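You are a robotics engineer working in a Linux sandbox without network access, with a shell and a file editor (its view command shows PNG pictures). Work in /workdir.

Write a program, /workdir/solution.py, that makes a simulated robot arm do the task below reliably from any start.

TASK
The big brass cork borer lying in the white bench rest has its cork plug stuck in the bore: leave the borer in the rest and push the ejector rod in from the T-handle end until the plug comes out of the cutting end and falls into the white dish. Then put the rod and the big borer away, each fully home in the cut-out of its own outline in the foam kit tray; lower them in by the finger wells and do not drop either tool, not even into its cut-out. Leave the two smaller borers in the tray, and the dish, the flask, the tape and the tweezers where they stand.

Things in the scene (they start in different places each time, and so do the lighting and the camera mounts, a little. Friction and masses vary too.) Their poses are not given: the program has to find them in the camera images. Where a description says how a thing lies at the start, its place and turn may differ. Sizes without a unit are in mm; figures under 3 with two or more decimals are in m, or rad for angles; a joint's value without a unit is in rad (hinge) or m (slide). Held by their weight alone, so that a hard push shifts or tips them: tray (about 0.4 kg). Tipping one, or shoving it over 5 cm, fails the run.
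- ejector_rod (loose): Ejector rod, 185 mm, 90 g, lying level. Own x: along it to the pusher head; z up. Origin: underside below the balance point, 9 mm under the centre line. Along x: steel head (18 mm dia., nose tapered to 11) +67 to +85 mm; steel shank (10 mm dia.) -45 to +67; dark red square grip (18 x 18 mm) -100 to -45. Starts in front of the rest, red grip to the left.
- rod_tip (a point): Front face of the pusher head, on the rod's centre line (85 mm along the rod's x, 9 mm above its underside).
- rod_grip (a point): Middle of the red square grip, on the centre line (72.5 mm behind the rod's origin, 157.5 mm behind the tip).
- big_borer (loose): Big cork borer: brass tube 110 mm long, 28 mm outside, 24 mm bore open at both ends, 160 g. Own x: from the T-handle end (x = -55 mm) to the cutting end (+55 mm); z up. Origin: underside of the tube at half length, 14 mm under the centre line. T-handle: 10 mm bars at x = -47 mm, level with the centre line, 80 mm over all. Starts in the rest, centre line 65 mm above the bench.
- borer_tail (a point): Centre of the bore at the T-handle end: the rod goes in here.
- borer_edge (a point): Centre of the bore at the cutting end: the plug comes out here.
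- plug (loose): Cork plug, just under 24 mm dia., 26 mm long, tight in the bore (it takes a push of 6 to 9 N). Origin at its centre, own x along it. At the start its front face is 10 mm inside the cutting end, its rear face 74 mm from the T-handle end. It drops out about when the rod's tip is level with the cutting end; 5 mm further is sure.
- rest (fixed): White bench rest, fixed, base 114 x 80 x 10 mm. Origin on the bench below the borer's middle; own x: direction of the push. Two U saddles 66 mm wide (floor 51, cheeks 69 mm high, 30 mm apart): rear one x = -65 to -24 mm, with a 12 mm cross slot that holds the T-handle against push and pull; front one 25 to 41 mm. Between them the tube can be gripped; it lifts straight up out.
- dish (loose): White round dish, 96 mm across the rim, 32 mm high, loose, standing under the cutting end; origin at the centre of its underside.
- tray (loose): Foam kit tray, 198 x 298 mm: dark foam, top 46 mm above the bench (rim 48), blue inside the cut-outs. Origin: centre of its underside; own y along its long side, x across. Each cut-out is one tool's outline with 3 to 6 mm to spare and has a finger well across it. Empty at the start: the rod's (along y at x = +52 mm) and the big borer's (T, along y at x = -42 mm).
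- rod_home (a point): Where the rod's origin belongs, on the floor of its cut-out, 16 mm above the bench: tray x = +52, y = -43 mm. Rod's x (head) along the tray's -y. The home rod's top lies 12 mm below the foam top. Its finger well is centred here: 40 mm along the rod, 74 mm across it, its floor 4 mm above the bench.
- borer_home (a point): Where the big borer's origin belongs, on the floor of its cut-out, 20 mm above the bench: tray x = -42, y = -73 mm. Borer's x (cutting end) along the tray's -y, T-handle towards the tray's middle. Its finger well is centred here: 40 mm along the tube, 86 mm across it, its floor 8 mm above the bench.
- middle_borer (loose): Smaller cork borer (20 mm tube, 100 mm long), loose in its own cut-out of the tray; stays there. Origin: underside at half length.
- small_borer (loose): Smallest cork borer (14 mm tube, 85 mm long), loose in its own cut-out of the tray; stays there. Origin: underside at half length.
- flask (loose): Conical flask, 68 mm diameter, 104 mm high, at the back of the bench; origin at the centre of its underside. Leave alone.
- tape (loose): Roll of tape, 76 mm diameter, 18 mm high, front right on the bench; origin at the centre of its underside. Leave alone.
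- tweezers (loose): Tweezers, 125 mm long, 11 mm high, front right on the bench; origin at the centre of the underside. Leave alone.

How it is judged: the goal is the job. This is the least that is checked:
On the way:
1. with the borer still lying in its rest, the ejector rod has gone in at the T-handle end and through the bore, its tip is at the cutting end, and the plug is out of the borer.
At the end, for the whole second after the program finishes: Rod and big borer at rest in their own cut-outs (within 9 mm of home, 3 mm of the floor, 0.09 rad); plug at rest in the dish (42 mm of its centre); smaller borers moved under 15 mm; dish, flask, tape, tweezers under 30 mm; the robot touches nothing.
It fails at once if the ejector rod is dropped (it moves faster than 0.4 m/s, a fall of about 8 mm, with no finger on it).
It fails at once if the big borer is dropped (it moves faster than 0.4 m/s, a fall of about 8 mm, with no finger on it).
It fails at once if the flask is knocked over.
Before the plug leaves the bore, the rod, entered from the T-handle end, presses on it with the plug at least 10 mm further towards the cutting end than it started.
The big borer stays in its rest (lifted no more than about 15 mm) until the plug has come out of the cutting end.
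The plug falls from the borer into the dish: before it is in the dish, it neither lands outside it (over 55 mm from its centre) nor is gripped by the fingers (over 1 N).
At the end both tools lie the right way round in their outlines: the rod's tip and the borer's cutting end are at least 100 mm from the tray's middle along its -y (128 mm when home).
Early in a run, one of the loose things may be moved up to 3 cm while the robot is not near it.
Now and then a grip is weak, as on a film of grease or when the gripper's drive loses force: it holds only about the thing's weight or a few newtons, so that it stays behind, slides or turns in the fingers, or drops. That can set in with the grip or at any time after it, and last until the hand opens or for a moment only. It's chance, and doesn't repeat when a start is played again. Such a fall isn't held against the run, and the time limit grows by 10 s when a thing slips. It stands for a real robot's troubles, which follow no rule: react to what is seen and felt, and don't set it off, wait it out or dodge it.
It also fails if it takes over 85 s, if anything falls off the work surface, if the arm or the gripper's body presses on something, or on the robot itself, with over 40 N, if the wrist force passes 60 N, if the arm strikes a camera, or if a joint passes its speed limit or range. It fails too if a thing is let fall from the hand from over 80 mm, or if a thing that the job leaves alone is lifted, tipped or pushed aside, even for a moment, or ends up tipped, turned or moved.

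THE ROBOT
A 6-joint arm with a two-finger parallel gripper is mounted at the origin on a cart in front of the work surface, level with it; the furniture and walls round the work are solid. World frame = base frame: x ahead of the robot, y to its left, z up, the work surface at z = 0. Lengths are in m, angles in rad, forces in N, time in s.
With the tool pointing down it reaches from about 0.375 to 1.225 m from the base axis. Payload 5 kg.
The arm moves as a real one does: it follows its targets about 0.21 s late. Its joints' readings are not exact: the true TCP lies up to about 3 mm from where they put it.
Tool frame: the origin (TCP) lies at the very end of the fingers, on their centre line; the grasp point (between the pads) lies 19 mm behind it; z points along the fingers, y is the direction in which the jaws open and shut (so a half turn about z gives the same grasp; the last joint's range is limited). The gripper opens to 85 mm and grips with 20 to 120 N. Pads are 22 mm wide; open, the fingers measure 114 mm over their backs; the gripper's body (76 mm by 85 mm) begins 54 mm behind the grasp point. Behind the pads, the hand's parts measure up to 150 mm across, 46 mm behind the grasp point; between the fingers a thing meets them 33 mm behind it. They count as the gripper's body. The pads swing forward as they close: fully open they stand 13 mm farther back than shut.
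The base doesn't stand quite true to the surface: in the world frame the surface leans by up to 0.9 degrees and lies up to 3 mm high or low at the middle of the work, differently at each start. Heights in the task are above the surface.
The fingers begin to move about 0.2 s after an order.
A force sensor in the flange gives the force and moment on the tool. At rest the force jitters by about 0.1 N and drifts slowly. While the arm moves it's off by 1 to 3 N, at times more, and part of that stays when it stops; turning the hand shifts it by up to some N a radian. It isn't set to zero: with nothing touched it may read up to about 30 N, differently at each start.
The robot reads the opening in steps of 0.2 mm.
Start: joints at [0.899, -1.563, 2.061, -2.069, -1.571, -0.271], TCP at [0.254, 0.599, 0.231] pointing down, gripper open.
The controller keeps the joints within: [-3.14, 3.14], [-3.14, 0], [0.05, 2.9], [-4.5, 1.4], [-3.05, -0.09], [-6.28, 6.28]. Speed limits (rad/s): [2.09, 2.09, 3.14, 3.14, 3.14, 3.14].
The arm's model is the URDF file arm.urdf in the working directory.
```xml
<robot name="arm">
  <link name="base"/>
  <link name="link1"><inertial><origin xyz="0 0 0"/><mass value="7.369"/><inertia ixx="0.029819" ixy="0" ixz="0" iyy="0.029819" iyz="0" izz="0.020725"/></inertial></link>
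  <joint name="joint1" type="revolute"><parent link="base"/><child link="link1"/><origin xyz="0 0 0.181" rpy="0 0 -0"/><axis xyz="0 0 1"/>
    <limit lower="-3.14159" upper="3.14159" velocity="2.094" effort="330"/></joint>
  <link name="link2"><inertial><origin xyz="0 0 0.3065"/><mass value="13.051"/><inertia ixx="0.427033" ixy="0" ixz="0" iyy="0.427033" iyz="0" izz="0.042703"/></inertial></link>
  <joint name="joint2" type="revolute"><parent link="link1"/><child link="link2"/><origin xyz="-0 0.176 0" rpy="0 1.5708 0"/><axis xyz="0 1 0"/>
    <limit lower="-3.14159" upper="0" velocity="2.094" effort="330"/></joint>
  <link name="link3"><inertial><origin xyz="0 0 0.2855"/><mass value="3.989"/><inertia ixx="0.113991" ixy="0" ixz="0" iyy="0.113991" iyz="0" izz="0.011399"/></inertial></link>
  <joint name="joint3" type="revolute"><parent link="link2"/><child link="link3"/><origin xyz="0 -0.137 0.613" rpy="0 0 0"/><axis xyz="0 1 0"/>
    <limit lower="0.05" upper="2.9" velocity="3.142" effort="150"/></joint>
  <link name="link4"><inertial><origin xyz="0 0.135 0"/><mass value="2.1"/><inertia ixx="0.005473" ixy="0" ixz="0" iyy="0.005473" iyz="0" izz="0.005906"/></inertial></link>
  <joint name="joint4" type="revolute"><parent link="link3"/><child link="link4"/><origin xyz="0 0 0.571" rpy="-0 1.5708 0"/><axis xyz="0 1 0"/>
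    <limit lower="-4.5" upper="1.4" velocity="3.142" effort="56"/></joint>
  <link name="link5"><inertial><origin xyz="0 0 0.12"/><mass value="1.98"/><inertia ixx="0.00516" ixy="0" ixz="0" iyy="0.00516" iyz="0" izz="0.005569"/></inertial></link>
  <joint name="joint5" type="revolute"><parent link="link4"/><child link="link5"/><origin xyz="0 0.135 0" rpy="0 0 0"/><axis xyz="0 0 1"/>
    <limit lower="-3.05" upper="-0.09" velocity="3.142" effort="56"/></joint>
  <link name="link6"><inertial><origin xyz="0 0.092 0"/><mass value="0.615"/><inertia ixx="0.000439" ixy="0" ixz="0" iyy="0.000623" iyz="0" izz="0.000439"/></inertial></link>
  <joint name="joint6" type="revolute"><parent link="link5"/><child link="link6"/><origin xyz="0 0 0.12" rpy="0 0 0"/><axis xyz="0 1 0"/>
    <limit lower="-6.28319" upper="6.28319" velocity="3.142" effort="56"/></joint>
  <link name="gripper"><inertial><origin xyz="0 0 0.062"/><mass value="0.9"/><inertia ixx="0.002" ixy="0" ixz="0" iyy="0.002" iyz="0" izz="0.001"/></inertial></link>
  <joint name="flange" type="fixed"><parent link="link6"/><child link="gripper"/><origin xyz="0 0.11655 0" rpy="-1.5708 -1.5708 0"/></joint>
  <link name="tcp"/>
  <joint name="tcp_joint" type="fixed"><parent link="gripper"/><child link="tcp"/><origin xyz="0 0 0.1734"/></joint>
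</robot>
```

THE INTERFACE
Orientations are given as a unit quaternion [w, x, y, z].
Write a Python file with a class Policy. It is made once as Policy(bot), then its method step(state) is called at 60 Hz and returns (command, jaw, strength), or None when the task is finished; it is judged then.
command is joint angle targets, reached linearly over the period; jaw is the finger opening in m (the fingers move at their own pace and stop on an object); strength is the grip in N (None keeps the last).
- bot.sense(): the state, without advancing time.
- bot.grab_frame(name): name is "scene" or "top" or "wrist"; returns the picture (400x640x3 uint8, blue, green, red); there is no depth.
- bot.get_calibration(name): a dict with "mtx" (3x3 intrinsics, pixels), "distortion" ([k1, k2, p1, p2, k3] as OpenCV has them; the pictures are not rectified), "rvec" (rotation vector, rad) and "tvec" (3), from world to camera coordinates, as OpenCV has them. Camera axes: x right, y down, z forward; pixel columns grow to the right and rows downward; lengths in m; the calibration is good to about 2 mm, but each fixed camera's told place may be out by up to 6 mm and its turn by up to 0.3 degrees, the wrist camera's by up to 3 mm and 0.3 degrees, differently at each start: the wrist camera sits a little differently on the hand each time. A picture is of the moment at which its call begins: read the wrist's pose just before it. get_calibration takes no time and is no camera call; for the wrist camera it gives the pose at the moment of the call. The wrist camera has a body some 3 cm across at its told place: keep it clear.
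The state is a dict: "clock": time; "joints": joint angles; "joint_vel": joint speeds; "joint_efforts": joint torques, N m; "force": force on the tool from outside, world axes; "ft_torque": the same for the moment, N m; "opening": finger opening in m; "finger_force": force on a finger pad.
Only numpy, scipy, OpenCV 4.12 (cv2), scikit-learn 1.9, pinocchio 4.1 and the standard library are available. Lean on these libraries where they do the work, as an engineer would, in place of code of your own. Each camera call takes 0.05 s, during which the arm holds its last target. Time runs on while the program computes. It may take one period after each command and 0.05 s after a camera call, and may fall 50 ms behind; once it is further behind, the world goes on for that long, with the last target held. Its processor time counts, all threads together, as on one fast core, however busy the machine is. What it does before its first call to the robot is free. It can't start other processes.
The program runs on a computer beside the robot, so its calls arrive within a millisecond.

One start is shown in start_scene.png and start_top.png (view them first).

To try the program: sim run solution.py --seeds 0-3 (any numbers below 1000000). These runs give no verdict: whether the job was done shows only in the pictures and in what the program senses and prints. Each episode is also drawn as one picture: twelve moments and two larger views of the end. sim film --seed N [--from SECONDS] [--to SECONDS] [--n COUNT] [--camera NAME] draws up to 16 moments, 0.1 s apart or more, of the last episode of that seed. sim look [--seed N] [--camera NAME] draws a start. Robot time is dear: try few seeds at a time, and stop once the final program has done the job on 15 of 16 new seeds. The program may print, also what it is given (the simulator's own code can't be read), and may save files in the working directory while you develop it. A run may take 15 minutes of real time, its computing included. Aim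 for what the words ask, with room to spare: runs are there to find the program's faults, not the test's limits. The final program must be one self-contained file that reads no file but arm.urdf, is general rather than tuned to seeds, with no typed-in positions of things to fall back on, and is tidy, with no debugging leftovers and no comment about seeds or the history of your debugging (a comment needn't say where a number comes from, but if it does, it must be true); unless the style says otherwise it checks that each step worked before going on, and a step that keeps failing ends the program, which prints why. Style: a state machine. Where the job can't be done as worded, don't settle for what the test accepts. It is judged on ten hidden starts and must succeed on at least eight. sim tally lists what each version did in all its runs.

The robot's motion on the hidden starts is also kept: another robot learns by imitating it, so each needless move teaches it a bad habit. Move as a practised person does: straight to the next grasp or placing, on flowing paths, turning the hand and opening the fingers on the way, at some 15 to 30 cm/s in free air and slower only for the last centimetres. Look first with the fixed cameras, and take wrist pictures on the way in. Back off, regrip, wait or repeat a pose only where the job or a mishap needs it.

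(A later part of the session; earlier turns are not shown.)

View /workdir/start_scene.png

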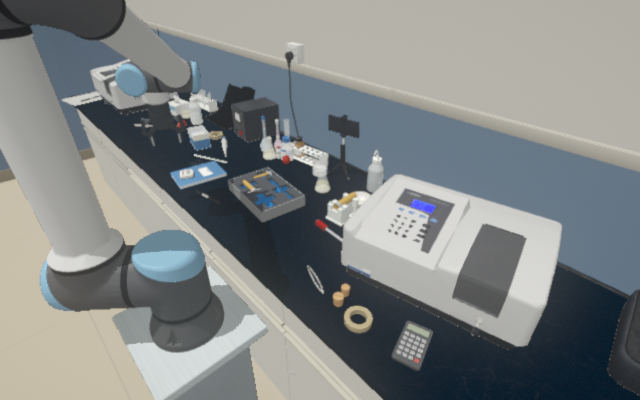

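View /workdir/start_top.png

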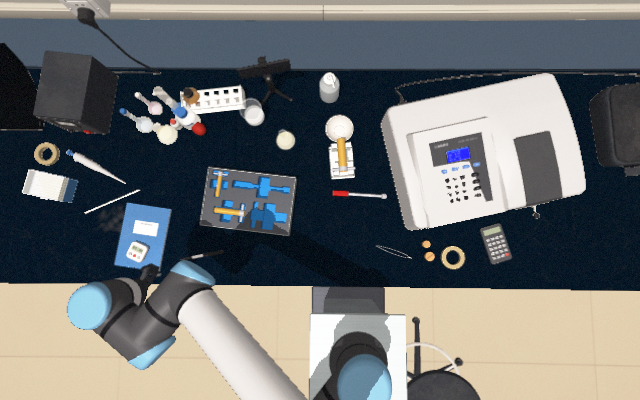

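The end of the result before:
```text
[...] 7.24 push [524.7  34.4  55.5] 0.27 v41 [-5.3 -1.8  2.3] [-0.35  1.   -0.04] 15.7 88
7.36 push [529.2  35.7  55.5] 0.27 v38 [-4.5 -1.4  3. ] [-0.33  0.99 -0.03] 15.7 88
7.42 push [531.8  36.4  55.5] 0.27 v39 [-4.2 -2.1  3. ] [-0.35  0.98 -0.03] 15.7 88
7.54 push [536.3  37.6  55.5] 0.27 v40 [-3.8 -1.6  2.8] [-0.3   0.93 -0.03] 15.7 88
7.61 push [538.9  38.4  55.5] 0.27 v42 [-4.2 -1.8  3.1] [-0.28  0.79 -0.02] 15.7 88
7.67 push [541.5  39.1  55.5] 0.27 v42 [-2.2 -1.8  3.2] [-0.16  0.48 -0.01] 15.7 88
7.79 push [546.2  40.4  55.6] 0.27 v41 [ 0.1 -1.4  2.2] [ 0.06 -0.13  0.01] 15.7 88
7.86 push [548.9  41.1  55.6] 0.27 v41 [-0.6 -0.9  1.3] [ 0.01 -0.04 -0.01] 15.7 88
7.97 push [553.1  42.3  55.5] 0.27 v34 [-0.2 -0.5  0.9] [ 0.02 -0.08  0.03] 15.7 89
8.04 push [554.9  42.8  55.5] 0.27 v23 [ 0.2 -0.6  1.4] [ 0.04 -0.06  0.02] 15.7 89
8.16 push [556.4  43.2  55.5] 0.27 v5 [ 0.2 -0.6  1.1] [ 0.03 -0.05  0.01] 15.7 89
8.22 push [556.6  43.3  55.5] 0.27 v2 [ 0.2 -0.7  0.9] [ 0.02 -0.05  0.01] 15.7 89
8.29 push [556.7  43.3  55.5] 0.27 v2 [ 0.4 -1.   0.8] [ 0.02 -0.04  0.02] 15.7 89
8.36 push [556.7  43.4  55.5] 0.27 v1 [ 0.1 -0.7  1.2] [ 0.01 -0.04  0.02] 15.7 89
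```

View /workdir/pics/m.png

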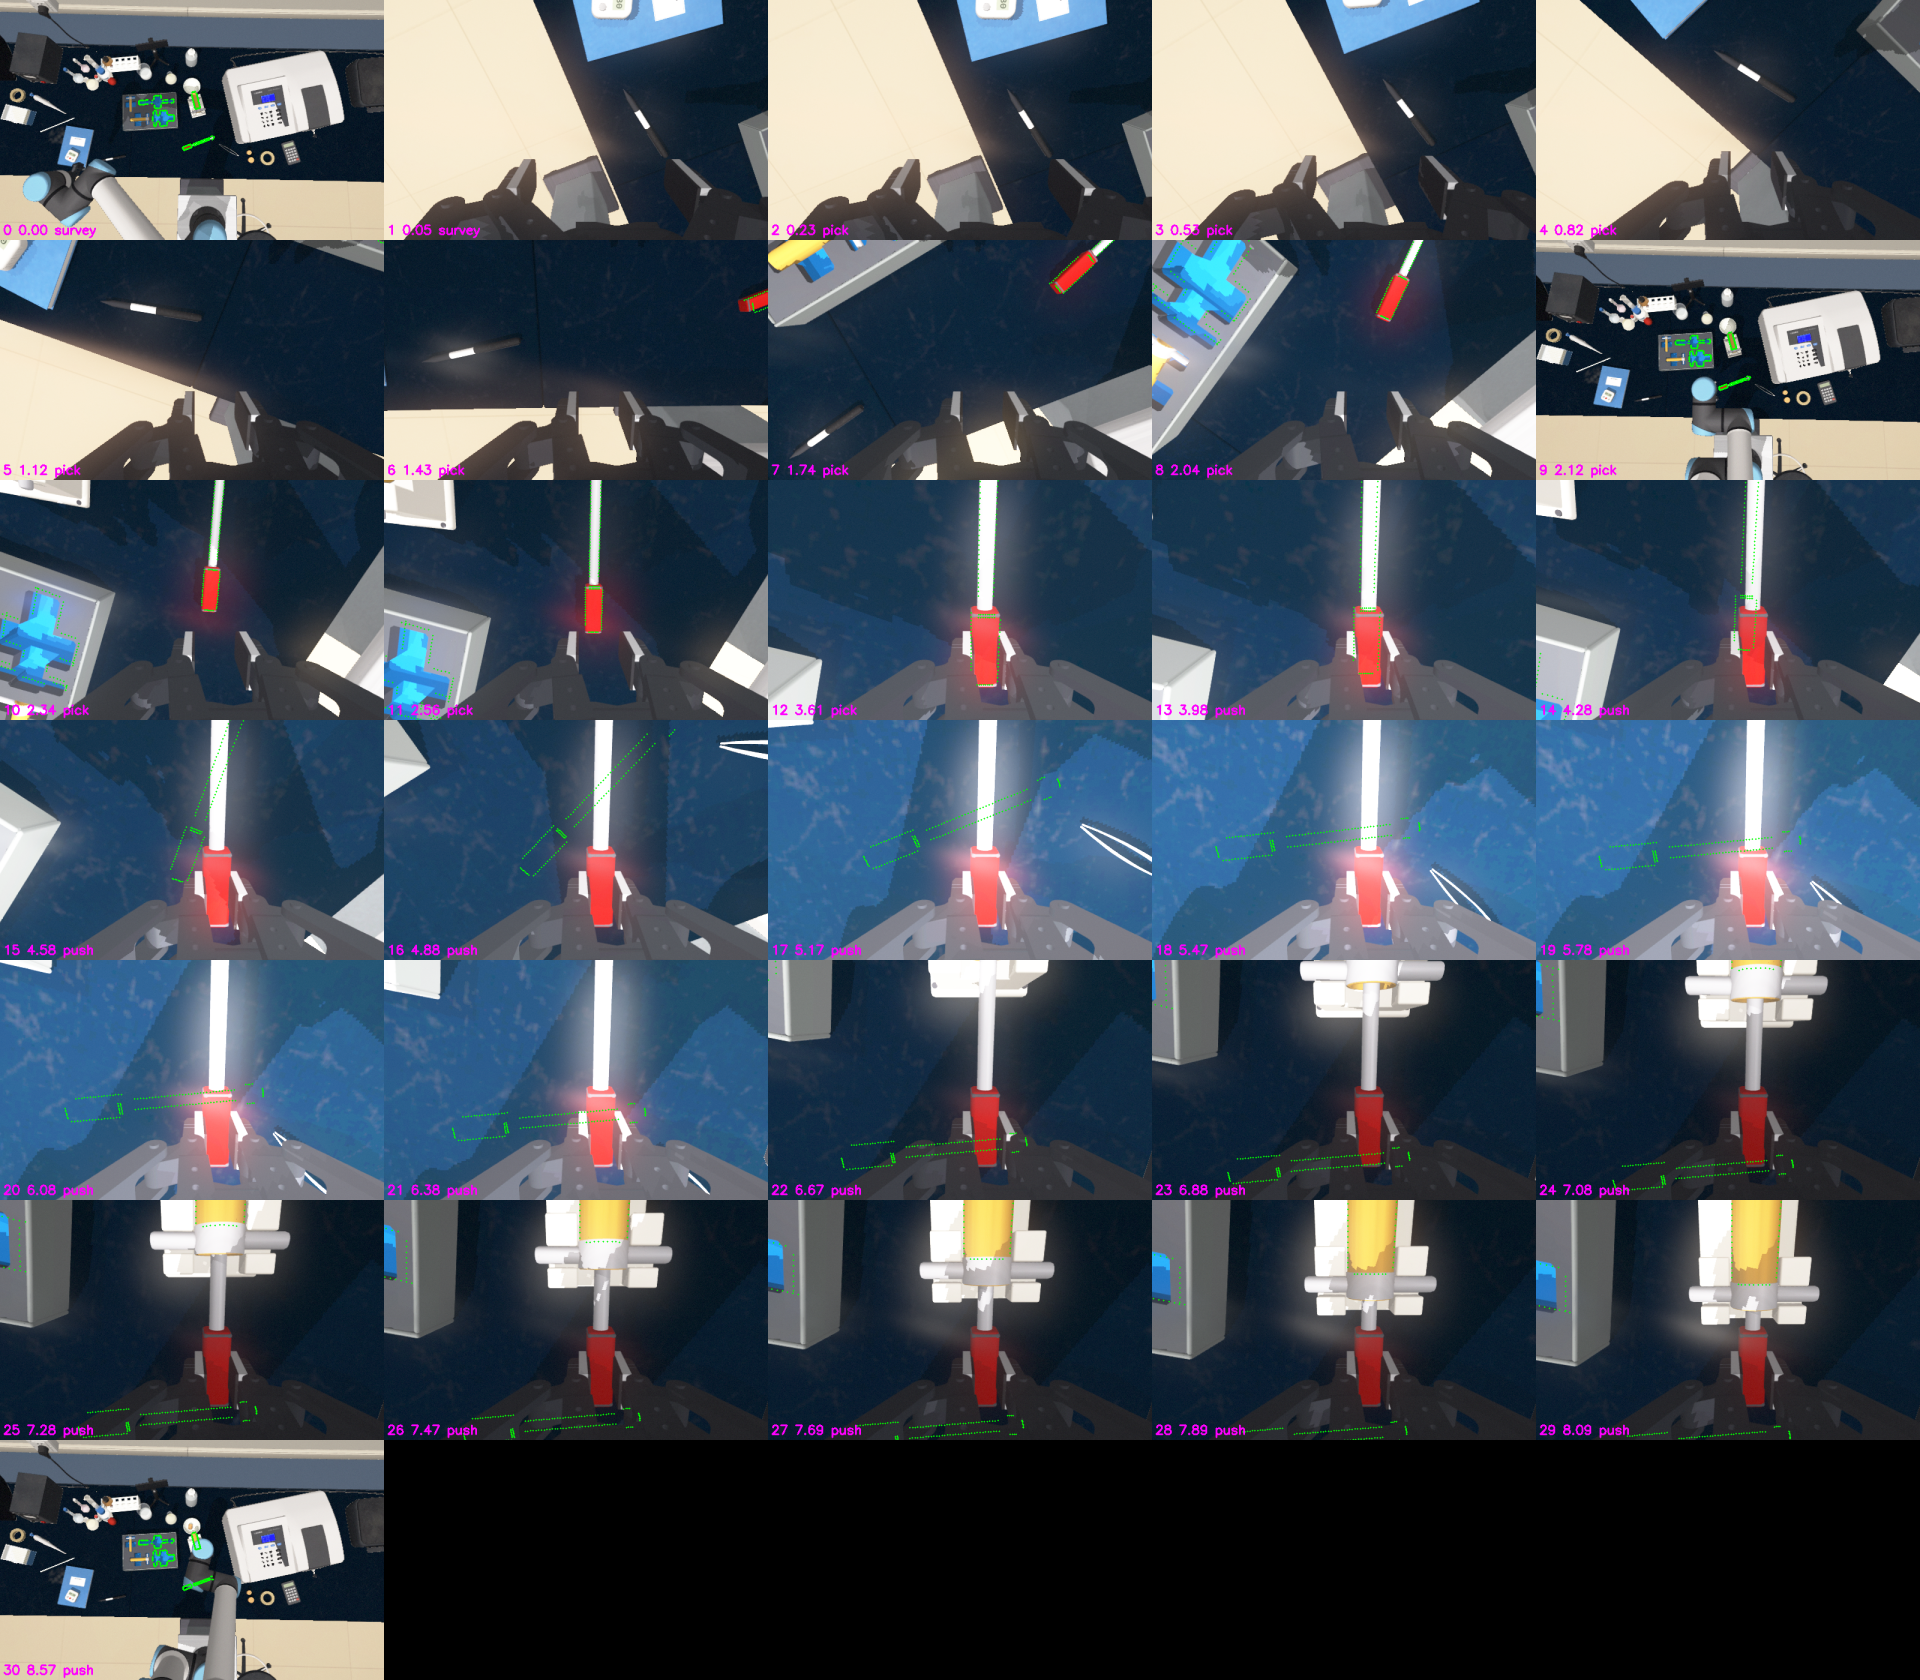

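```bash
cd /workdir && python - <<E
from dev.replay import *
for n in sorted(glob.glob('/workdir/data/run_*'))[-24:]:
    try:L,P=load(n)
    except Exception as e: continue
    a=[p for p in P if p[4]=='push'];b=[p for p in P if p[4]=='stow' and p[1]['opening']>.024 and p[1]['finger_force']>5]
    if not a or not b or len(P[0][5])<30:continue
    A,B=scene(a[0]),scene(b[0]);d=S.inverse(A.pose(S.BORER))@B.pose(S.BORER)
    print(n[-12:],len(P[0][5]),d[:3,3]*1e3,A.mean[6:9]*1e3,B.mean[6:9]*1e3)
L,P=load();ims=[]
for i in (8,10,11):
  row=[]
  for s in (scene(P[i+1]),scene(P[40])):
    v=view(P[i]);im=cv2.resize(P[i][3][:340,:220],None,fx=2.5,fy=2.5,interpolation=cv2.INTER_CUBIC)
    T=S.inverse(s.camera(v))@s.pose(S.TRAY);e=S.TRAY.edges(S.inverse(T)[:3,3]*1e3)
    for u in v.project(S.apply(T,e[:,:3]*1e-3)):
        if abs(u).max()<2000:cv2.circle(im,tuple(int(x) for x in np.round((u+.5)*2.5-.5)),2,(0,0,255),-1)
    row.append(im)
  ims.append(np.vstack(row))
cv2.imwrite('pics/m.png',np.hstack(ims))
E
```

View /workdir/pics/m.png

```text
219695_15799 30 [ 0.5   0.06 -0.42] [-2.37  2.73 -9.1 ] [-2.27  5.55 -7.55]
219695_23703 30 [ 1.13 -0.03  1.1 ] [-1.34 14.15  1.8 ] [-0.5  14.4   0.77]
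219695_31650 30 [ 0.06 -0.25 -0.08] [ 2.88 10.2   5.28] [ 3.05 10.84  7.86]
9219695_7341 30 [ 0.81 -0.14 -0.44] [ 0.33 -2.83 13.54] [ 0.25 -2.   15.62]
220140_53638 30 [ 0.93 -2.14 -0.16] [ 2.69 10.16  1.96] [ 2.73 11.52  4.44]
220140_61322 30 [ 1.09 -1.22 -0.69] [ 2.53 -3.32 14.57] [ 2.19 -1.24 16.5 ]
220140_69579 30 [ 0.36 -0.75 -0.07] [ 3.43  1.73 14.92] [ 3.53  1.73 17.9 ]
9220375_5057 30 [ 1.3  -1.92 -0.95] [-1.13 -6.22  9.48] [-1.59 -5.11 14.6 ]
220375_73172 30 [ 0.43 -0.8  -0.49] [ 1.11  5.7  16.03] [ 0.94  7.23 18.02]
220375_81503 30 [-0.22 -0.87  0.79] [-1.26  7.67 11.82] [-0.5   5.05 18.2 ]
220862_61183 30 [ 1.26 -1.24 -1.03] [-1.05 -5.65  6.8 ] [-1.56 -4.79 12.64]
220862_76554 30 [0.88 1.41 8.25] [-6.   15.94 30.66] [-5.82 10.66 27.81]
220863_45042 30 [0.35 1.   0.57] [0.26 8.87 2.43] [0.77 9.25 2.9 ]
220863_84734 30 [ 1.46 -0.17  1.19] [-1.27 -7.56  7.28] [ 0.25 -2.72  3.22]
221313_39802 31 [ 1.38 -1.89 -0.58] [-3.55 -4.62  0.7 ] [-3.87 -3.74  2.49]
221313_63848 31 [ 0.59  0.01 -0.57] [ 0.73 -1.7  10.28] [ 0.78  0.55 12.96]
221314_71164 31 [ 0.78 -1.13  1.33] [-0.72 -6.2  -1.11] [ 0.1  -6.78 -4.33]
221319_87760 31 [ 1.87 -2.91 -0.44] [-1.76  3.32  4.73] [-1.5   7.67  7.18]
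221954_22978 31 [ 0.26 -0.19 -0.27] [-3.1  -1.85 -2.28] [-3.07  0.92 -2.65]
222547_98581 31 [1.31 0.33 3.02] [-2.22  1.27  6.33] [ 0.04  8.54 -7.92]
```

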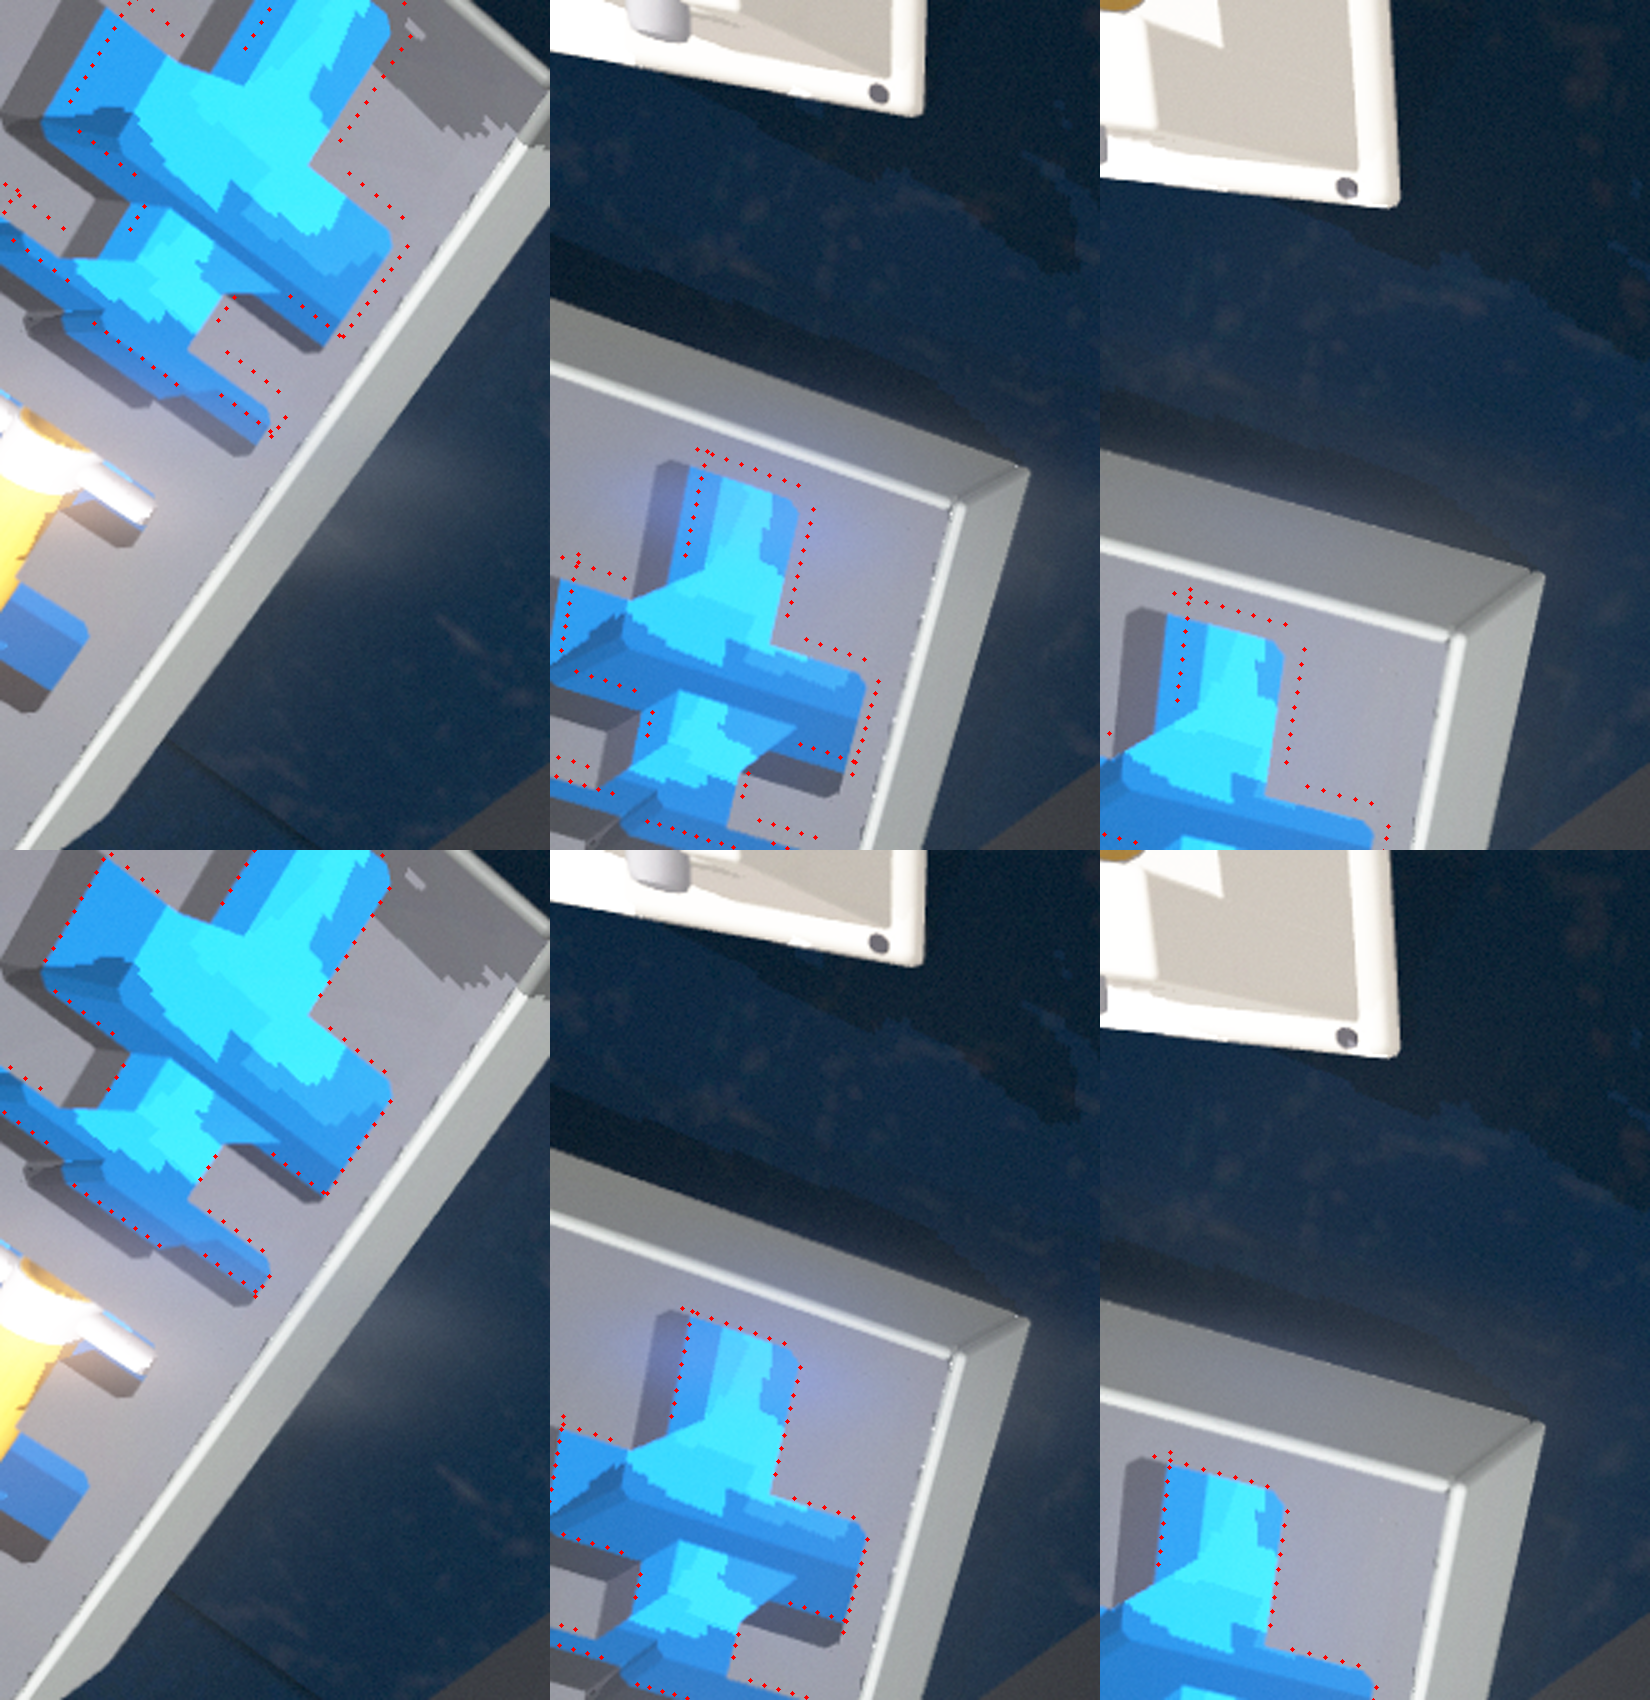

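```bash
cd /workdir && python - <<E
from dev.replay import *
seen=set()
for n in sorted(glob.glob('/workdir/data/run_*'))[::-1][:45]:
    try:L,P=load(n)
    except Exception as e: continue
    b=[p for p in P if p[4]=='stow' and p[1]['opening']>.024 and p[1]['finger_force']>5]
    if not b or len(P[0][5])<30:continue
    key=tuple(np.round(P[0][2]['tvec'],4))
    if key in seen:continue
    seen.add(key);true=scene(b[0]).pose(S.TRAY);rough=scene(P[2]);print(n[-12:],end=': ')
    for p in P[2:]:
        if p[4]!='pick':break
        if p[0]!='wrist':continue
        v=view(p);g=rough.pose(S.TRAY);T=S.inverse(rough.camera(v))@g
        sh=v.shows(v.project(S.apply(T,S.tray_edges(S.inverse(T)[:3,3]*1e3)[:,:3]*1e-3)))
        if sh.sum()<25:continue
        sc,po=S.match(v,rough.camera(v),S.TRAY,g,.045,.12,.003)
        T=S.inverse(rough.camera(v))@po
        sh=v.shows(v.project(S.apply(T,S.tray_edges(S.inverse(T)[:3,3]*1e3)[:,:3]*1e-3)))
        H=S.HOMES[S.BORER];err=np.linalg.norm((po@H-true@H)[:2,3])*1e3
        print('[%.1f s%.2f sh%.2f r%.2f e%.0f]'%(p[1]['clock'],sc,sh.mean(),sc/sh.mean(),err),end=' ')
    print()
print(len(S.TRAY_OUTLINE))
E
```

```text
222547_98581: [2.0 s0.30 sh0.43 r0.71 e5] [2.3 s0.12 sh0.17 r0.69 e4] 
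221954_22978: [0.8 s0.16 sh0.18 r0.88 e3] [1.1 s0.34 sh0.46 r0.74 e4] [1.4 s0.39 sh0.47 r0.83 e4] [1.8 s0.75 sh0.93 r0.81 e1] [2.0 s0.34 sh0.43 r0.79 e1] 
221319_87760: [1.1 s0.14 sh0.17 r0.82 e5] [1.8 s0.37 sh0.42 r0.88 e3] [2.0 s0.39 sh0.54 r0.73 e7] 
221314_71164: [0.6 s0.13 sh0.16 r0.77 e5] [0.9 s0.46 sh0.68 r0.68 e6] [1.2 s0.51 sh0.64 r0.79 e2] [1.5 s0.63 sh0.75 r0.84 e1] [1.8 s0.65 sh0.79 r0.82 e5] 
221313_63848: [0.8 s0.11 sh0.13 r0.83 e5] [1.1 s0.26 sh0.26 r1.03 e7] [1.4 s0.27 sh0.27 r0.98 e3] [1.7 s0.56 sh0.75 r0.74 e4] [2.0 s0.58 sh0.72 r0.81 e4] 
221313_39802: [0.8 s0.31 sh0.32 r0.96 e3] [1.1 s0.37 sh0.43 r0.86 e2] [1.4 s0.39 sh0.46 r0.84 e4] [1.8 s0.73 sh0.97 r0.76 e5] [2.0 s0.20 sh0.27 r0.74 e3] 
220863_84734: [1.2 s0.09 sh0.11 r0.86 e7] [1.8 s0.20 sh0.21 r0.98 e2] [2.1 s0.48 sh0.69 r0.69 e2] [2.3 s0.22 sh0.30 r0.73 e5] 
220863_45042: [0.9 s0.13 sh0.16 r0.81 e7] [1.2 s0.22 sh0.30 r0.74 e2] [1.5 s0.19 sh0.23 r0.84 e3] [1.8 s0.49 sh0.66 r0.75 e4] [2.1 s0.61 sh0.77 r0.79 e4] 
220862_61183: [0.9 s0.25 sh0.38 r0.65 e5] [1.2 s0.44 sh0.59 r0.74 e2] [1.5 s0.48 sh0.57 r0.85 e1] [1.8 s0.77 sh0.98 r0.79 e1] [2.1 s0.31 sh0.41 r0.76 e1] 
220375_81503: [0.9 s0.16 sh0.17 r0.93 e6] [1.2 s0.30 sh0.41 r0.75 e2] [1.5 s0.28 sh0.28 r1.02 e2] [1.8 s0.61 sh0.78 r0.79 e2] [2.1 s0.48 sh0.63 r0.75 e2] 
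220375_73172: [0.8 s0.13 sh0.12 r1.11 e8] [1.1 s0.30 sh0.40 r0.76 e1] [1.4 s0.34 sh0.41 r0.83 e2] [1.8 s0.67 sh0.79 r0.85 e1] [2.0 s0.64 sh0.76 r0.83 e1] [2.4 s0.10 sh0.12 r0.82 e9] 
220140_69579: [0.9 s0.32 sh0.38 r0.85 e5] [1.2 s0.34 sh0.38 r0.88 e0] [1.5 s0.40 sh0.45 r0.88 e3] [1.8 s0.68 sh0.89 r0.76 e5] 
220140_61322: [1.2 s0.11 sh0.12 r0.95 e6] [1.5 s0.16 sh0.17 r0.93 e2] [1.8 s0.32 sh0.33 r0.96 e3] [2.1 s0.73 sh0.96 r0.76 e1] [2.4 s0.15 sh0.26 r0.59 e12] 
220140_53638: [1.8 s0.35 sh0.46 r0.76 e2] [2.1 s0.55 sh0.71 r0.77 e2] 
9219695_7341: [0.6 s0.10 sh0.11 r0.91 e3] [0.8 s0.38 sh0.58 r0.65 e3] [1.1 s0.45 sh0.59 r0.76 e1] [1.4 s0.43 sh0.50 r0.86 e1] [1.8 s0.69 sh0.82 r0.84 e2] [2.0 s0.63 sh0.76 r0.83 e0] 
219695_31650: [0.8 s0.13 sh0.14 r0.90 e7] [1.1 s0.27 sh0.30 r0.89 e3] [1.4 s0.27 sh0.28 r0.98 e3] [1.7 s0.62 sh0.77 r0.81 e3] [2.0 s0.57 sh0.67 r0.85 e6] 
219695_23703: [0.9 s0.09 sh0.13 r0.69 e7] [1.2 s0.37 sh0.44 r0.84 e5] [1.5 s0.43 sh0.54 r0.80 e2] [1.8 s0.68 sh0.81 r0.84 e1] [2.1 s0.57 sh0.71 r0.80 e1] 
219695_15799: [1.0 s0.16 sh0.20 r0.78 e0] [1.3 s0.23 sh0.29 r0.76 e4] [1.6 s0.19 sh0.22 r0.84 e1] [1.9 s0.48 sh0.65 r0.74 e1] [2.2 s0.45 sh0.62 r0.72 e6] 
207
```

```bash
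cd /workdir && cp solution.py dev/before.py && python - <<'E'
s=open('solution.py').read()
def rep(a,b):
    global s
    assert s.count(a)==1,a;s=s.replace(a,b)
rep("""    def in_sight(self, view, part):
        pose = inverse(self.camera(view)) @ self.pose(part)
        edges = part.edges(inverse(pose)[:3, 3] / MM)
        return view.shows(view.project(apply(pose, edges[:, :3] * MM))).sum() >= 25
""","""    def edges_shown(self, view, part, pose):
        pose = inverse(self.camera(view)) @ pose
        edges = part.edges(inverse(pose)[:3, 3] / MM)
        return view.shows(view.project(apply(pose, edges[:, :3] * MM)))

    def in_sight(self, view, part):
        return self.edges_shown(view, part, self.pose(part)).sum() >= 25
""")
rep("""        if score > GOOD_MATCH and (part in self.rough
                                   or score > match(view, camera, part, believed, 3 * MM, 0, 3 * MM)[0] + 0.15):
            self.put(part, pose, level=self.level[part])
""","""        if part not in self.rough:
            needed = max(GOOD_MATCH, match(view, camera, part, believed, 3 * MM, 0, 3 * MM)[0] + 0.15)
        elif part is TRAY:             # it may never be wholly in sight
            needed = np.clip(0.6 * self.edges_shown(view, part, pose).mean(), 0.25, GOOD_MATCH)
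        else:
            needed = GOOD_MATCH
        if score > needed:
            self.put(part, pose, level=self.level[part])
""")
rep("""            yield
            if self.rest is None:
                self.scene.track(view, TRAY)
                if self.scene.sure(ROD):
                    yield from self.measure_rest()
            elif not self.plug_out:
                self.scene.refine(view, BORER)
""","""            if self.plug_out:
                return
            yield
            self.scene.track(view, TRAY)
            if self.rest is not None:
                self.scene.refine(view, BORER)
            elif self.scene.sure(ROD):
                yield from self.measure_rest()
""")
open('solution.py','w').write(s)
E
cat > dev/flight.py <<'E'
from dev.replay import *
import importlib.util
sp=importlib.util.spec_from_file_location('B','/workdir/dev/before.py');B=importlib.util.module_from_spec(sp);sys.modules['B']=B;sp.loader.exec_module(B)
def fly(M,P,new):
    V=lambda p:M.View(p[3],p[2],*((arm.forward(p[1]['joints']),arm.forward(p[1]['joints']-.001*p[1]['joint_vel'])) if p[0]=='wrist' else ()))
    o=M.Policy(None);o.sensed=P[0][1];q=iter(P);o.picture=lambda c:V(next(q))
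    for _ in o.survey():pass
    tops=[p for p in P[2:] if p[0]=='top' and p[4]=='pick'];o.picture=lambda c:V(tops[0]);s=o.scene;lock=None
    for p in P[2:]:
        if p[4]!='pick' or p[1]['finger_force']>5:break
        if p[0]!='wrist':continue
        v=V(p);s.track(v,M.ROD)
        if o.rest is None or new:s.track(v,M.TRAY)
        if lock is None and M.TRAY not in s.rough:lock=round(p[1]['clock'],1)
        if o.rest is not None:s.refine(v,M.BORER)
        elif s.sure(M.ROD):
            for _ in o.measure_rest():pass
    return s.pose(M.BORER),s.pose(M.ROD),lock
seen=set()
for n in sorted(glob.glob('/workdir/data/run_*'))[::-1][:45]:
    try:L,P=load(n)
    except Exception as e: continue
    b=[p for p in P if p[4]=='stow' and p[1]['opening']>.024 and p[1]['finger_force']>5]
    if not b or len(P[0][5])<30 or not [p for p in P[2:] if p[0]=='top' and p[4]=='pick']:continue
    key=tuple(np.round(P[0][2]['tvec'],4))
    if key in seen:continue
    seen.add(key);true=scene(b[0]).pose(S.BORER);a=fly(B,P,0);c=fly(S,P,1)
    print(n[-12:],'old',(S.inverse(true)@a[0])[:3,3]*1e3,a[2],'new',(S.inverse(true)@c[0])[:3,3]*1e3,c[2],'rod',(S.inverse(a[1])@c[1])[:3,3]*1e3)
E
python -m dev.flight
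```

```bash
cd /workdir && python - <<E
from dev.replay import *
seen=set();ims=[]
for n in sorted(glob.glob('/workdir/data/run_*'))[::-1][:45]:
    try:L,P=load(n)
    except Exception as e: continue
    t=[p for p in P if p[4]=='push' and p[0]=='top']
    if not t or len(P[0][5])<30:continue
    key=tuple(np.round(P[0][2]['tvec'],4))
    if key in seen:continue
    seen.add(key);p=t[-1];s=scene(p);top=view(p);rest=s.pose(S.BORER)
    points=S.grid(S.frame((0.09,0,.014)),40,.002)
    plan=top.sample(top.project(S.apply(S.inverse(s.camera(top))@rest,points)));x,y=points[...,0],points[...,1]
    cork=plan@S.CHANNELS[1]>.25*(plan[...,2]+30);m=plan.min(-1)
    print(n[-12:],[int(((m>k)&(x>.055)&~cork).sum()) for k in (60,80,100,120,140)],'cork',int((cork&(x>.083)).sum()),'bench',np.percentile(m[x>.055],30).round())
    ims.append(cv2.resize(plan.astype('uint8'),None,fx=3,fy=3))
while len(ims)%6:ims.append(0*ims[0])
cv2.imwrite('pics/m.png',np.vstack([np.hstack(ims[i:i+6]) for i in range(0,len(ims),6)]))
E
```

View /workdir/pics/m.png

```text
222547_98581 old [-1.36 -0.34 -3.  ] None new [-1.57 -0.22 -0.89] 2.0 rod [0.01 0.02 0.11]
221954_22978 old [-0.26  0.19  0.27] 1.8 new [-0.07  0.18  0.33] 1.1 rod [0.05 0.11 0.13]
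221319_87760 old [-2.02  2.85  0.73] None new [-1.34  1.76  2.29] 1.8 rod [ 0.44 -0.02  1.29]
221314_71164 old [-0.78  1.13 -1.32] 0.9 new [-0.78  1.13 -1.32] 0.9 rod [ 0.  0. -0.]
221313_63848 old [-0.59 -0.    0.57] 1.7 new [-0.48 -0.43  0.13] 1.1 rod [ 0.18  0.08 -0.16]
221313_39802 old [-1.35  1.92  0.58] 1.8 new [-1.37  1.73  1.56] 0.8 rod [0.13 0.17 0.43]
220863_84734 old [-0.77  0.45  0.45] 2.1 new [-0.72  0.35  0.66] 2.1 rod [0.08 0.03 0.09]
220863_45042 old [-0.24 -0.58 -0.57] 1.8 new [-0.24 -0.58 -0.57] 1.8 rod [0. 0. 0.]
220862_61183 old [-1.33  1.51 -0.46] 1.5 new [-1.51  1.3  -0.22] 1.2 rod [ 0.23 -0.04  0.51]
220375_81503 old [-0.44  1.42  0.47] 1.8 new [-0.39  1.32  0.54] 1.2 rod [0.09 0.09 0.03]
220375_73172 old [0.03 0.16 1.23] 1.8 new [0.01 0.15 1.22] 1.1 rod [ 0.08 -0.02  0.11]
220140_69579 old [ 0.09  1.8  -0.45] 1.8 new [-0.08  0.83 -0.29] 0.9 rod [ 0.55 -0.    1.3 ]
220140_61322 old [0.05 0.51 0.39] 2.1 new [-0.02  0.49  0.53] 1.8 rod [0.1  0.01 0.26]
220140_53638 old [-0.88  3.01 -0.57] 2.1 new [-0.51  1.67 -0.28] 1.8 rod [0.17 0.04 0.51]
9219695_7341 old [-0.96  0.87  2.04] 1.8 new [-0.89  0.2   1.65] 0.8 rod [ 0.51 -0.15  0.54]
219695_31650 old [0.09 0.5  0.75] 1.7 new [0.02 0.47 0.44] 1.1 rod [ 0.08 -0.17 -0.15]
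219695_23703 old [-1.57  1.09 -0.6 ] 1.8 new [-1.4   1.07 -0.3 ] 1.2 rod [ 0.02  0.21 -0.2 ]
219695_15799 old [-0.73  0.08  0.43] 1.9 new [-0.73  0.08  0.43] 1.9 rod [-0.  0.  0.]
```

```text
222547_98581 [1752, 1714, 1676, 1629, 1582] cork 128 bench 6.0
221954_22978 [1700, 1655, 1627, 1603, 1560] cork 86 bench 7.0
221319_87760 [1727, 1659, 1623, 1574, 1544] cork 79 bench 41.0
221314_71164 [1735, 1689, 1642, 1588, 1535] cork 86 bench 7.0
221313_63848 [1688, 1635, 1593, 1554, 1508] cork 55 bench 38.0
221313_39802 [1642, 1587, 1529, 1469, 1383] cork 54 bench 7.0
220863_84734 [1700, 1662, 1630, 1605, 1570] cork 68 bench 7.0
220863_45042 [1667, 1631, 1603, 1562, 1532] cork 91 bench 8.0
220862_61183 [1631, 1597, 1558, 1525, 1490] cork 65 bench 6.0
220375_81503 [1654, 1622, 1592, 1571, 1536] cork 91 bench 9.0
220375_73172 [1699, 1655, 1617, 1580, 1546] cork 95 bench 26.0
220140_69579 [1914, 1846, 1794, 1739, 1685] cork 45 bench 41.0
220140_61322 [1697, 1644, 1603, 1558, 1505] cork 47 bench 7.0
220140_53638 [1694, 1657, 1621, 1584, 1530] cork 89 bench 6.0
9219695_7341 [1610, 1589, 1548, 1510, 1468] cork 61 bench 7.0
219695_31650 [1706, 1668, 1642, 1606, 1561] cork 92 bench 8.0
219695_23703 [1664, 1621, 1581, 1542, 1473] cork 82 bench 8.0
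219695_15799 [1696, 1657, 1627, 1590, 1543] cork 87 bench 8.0
```

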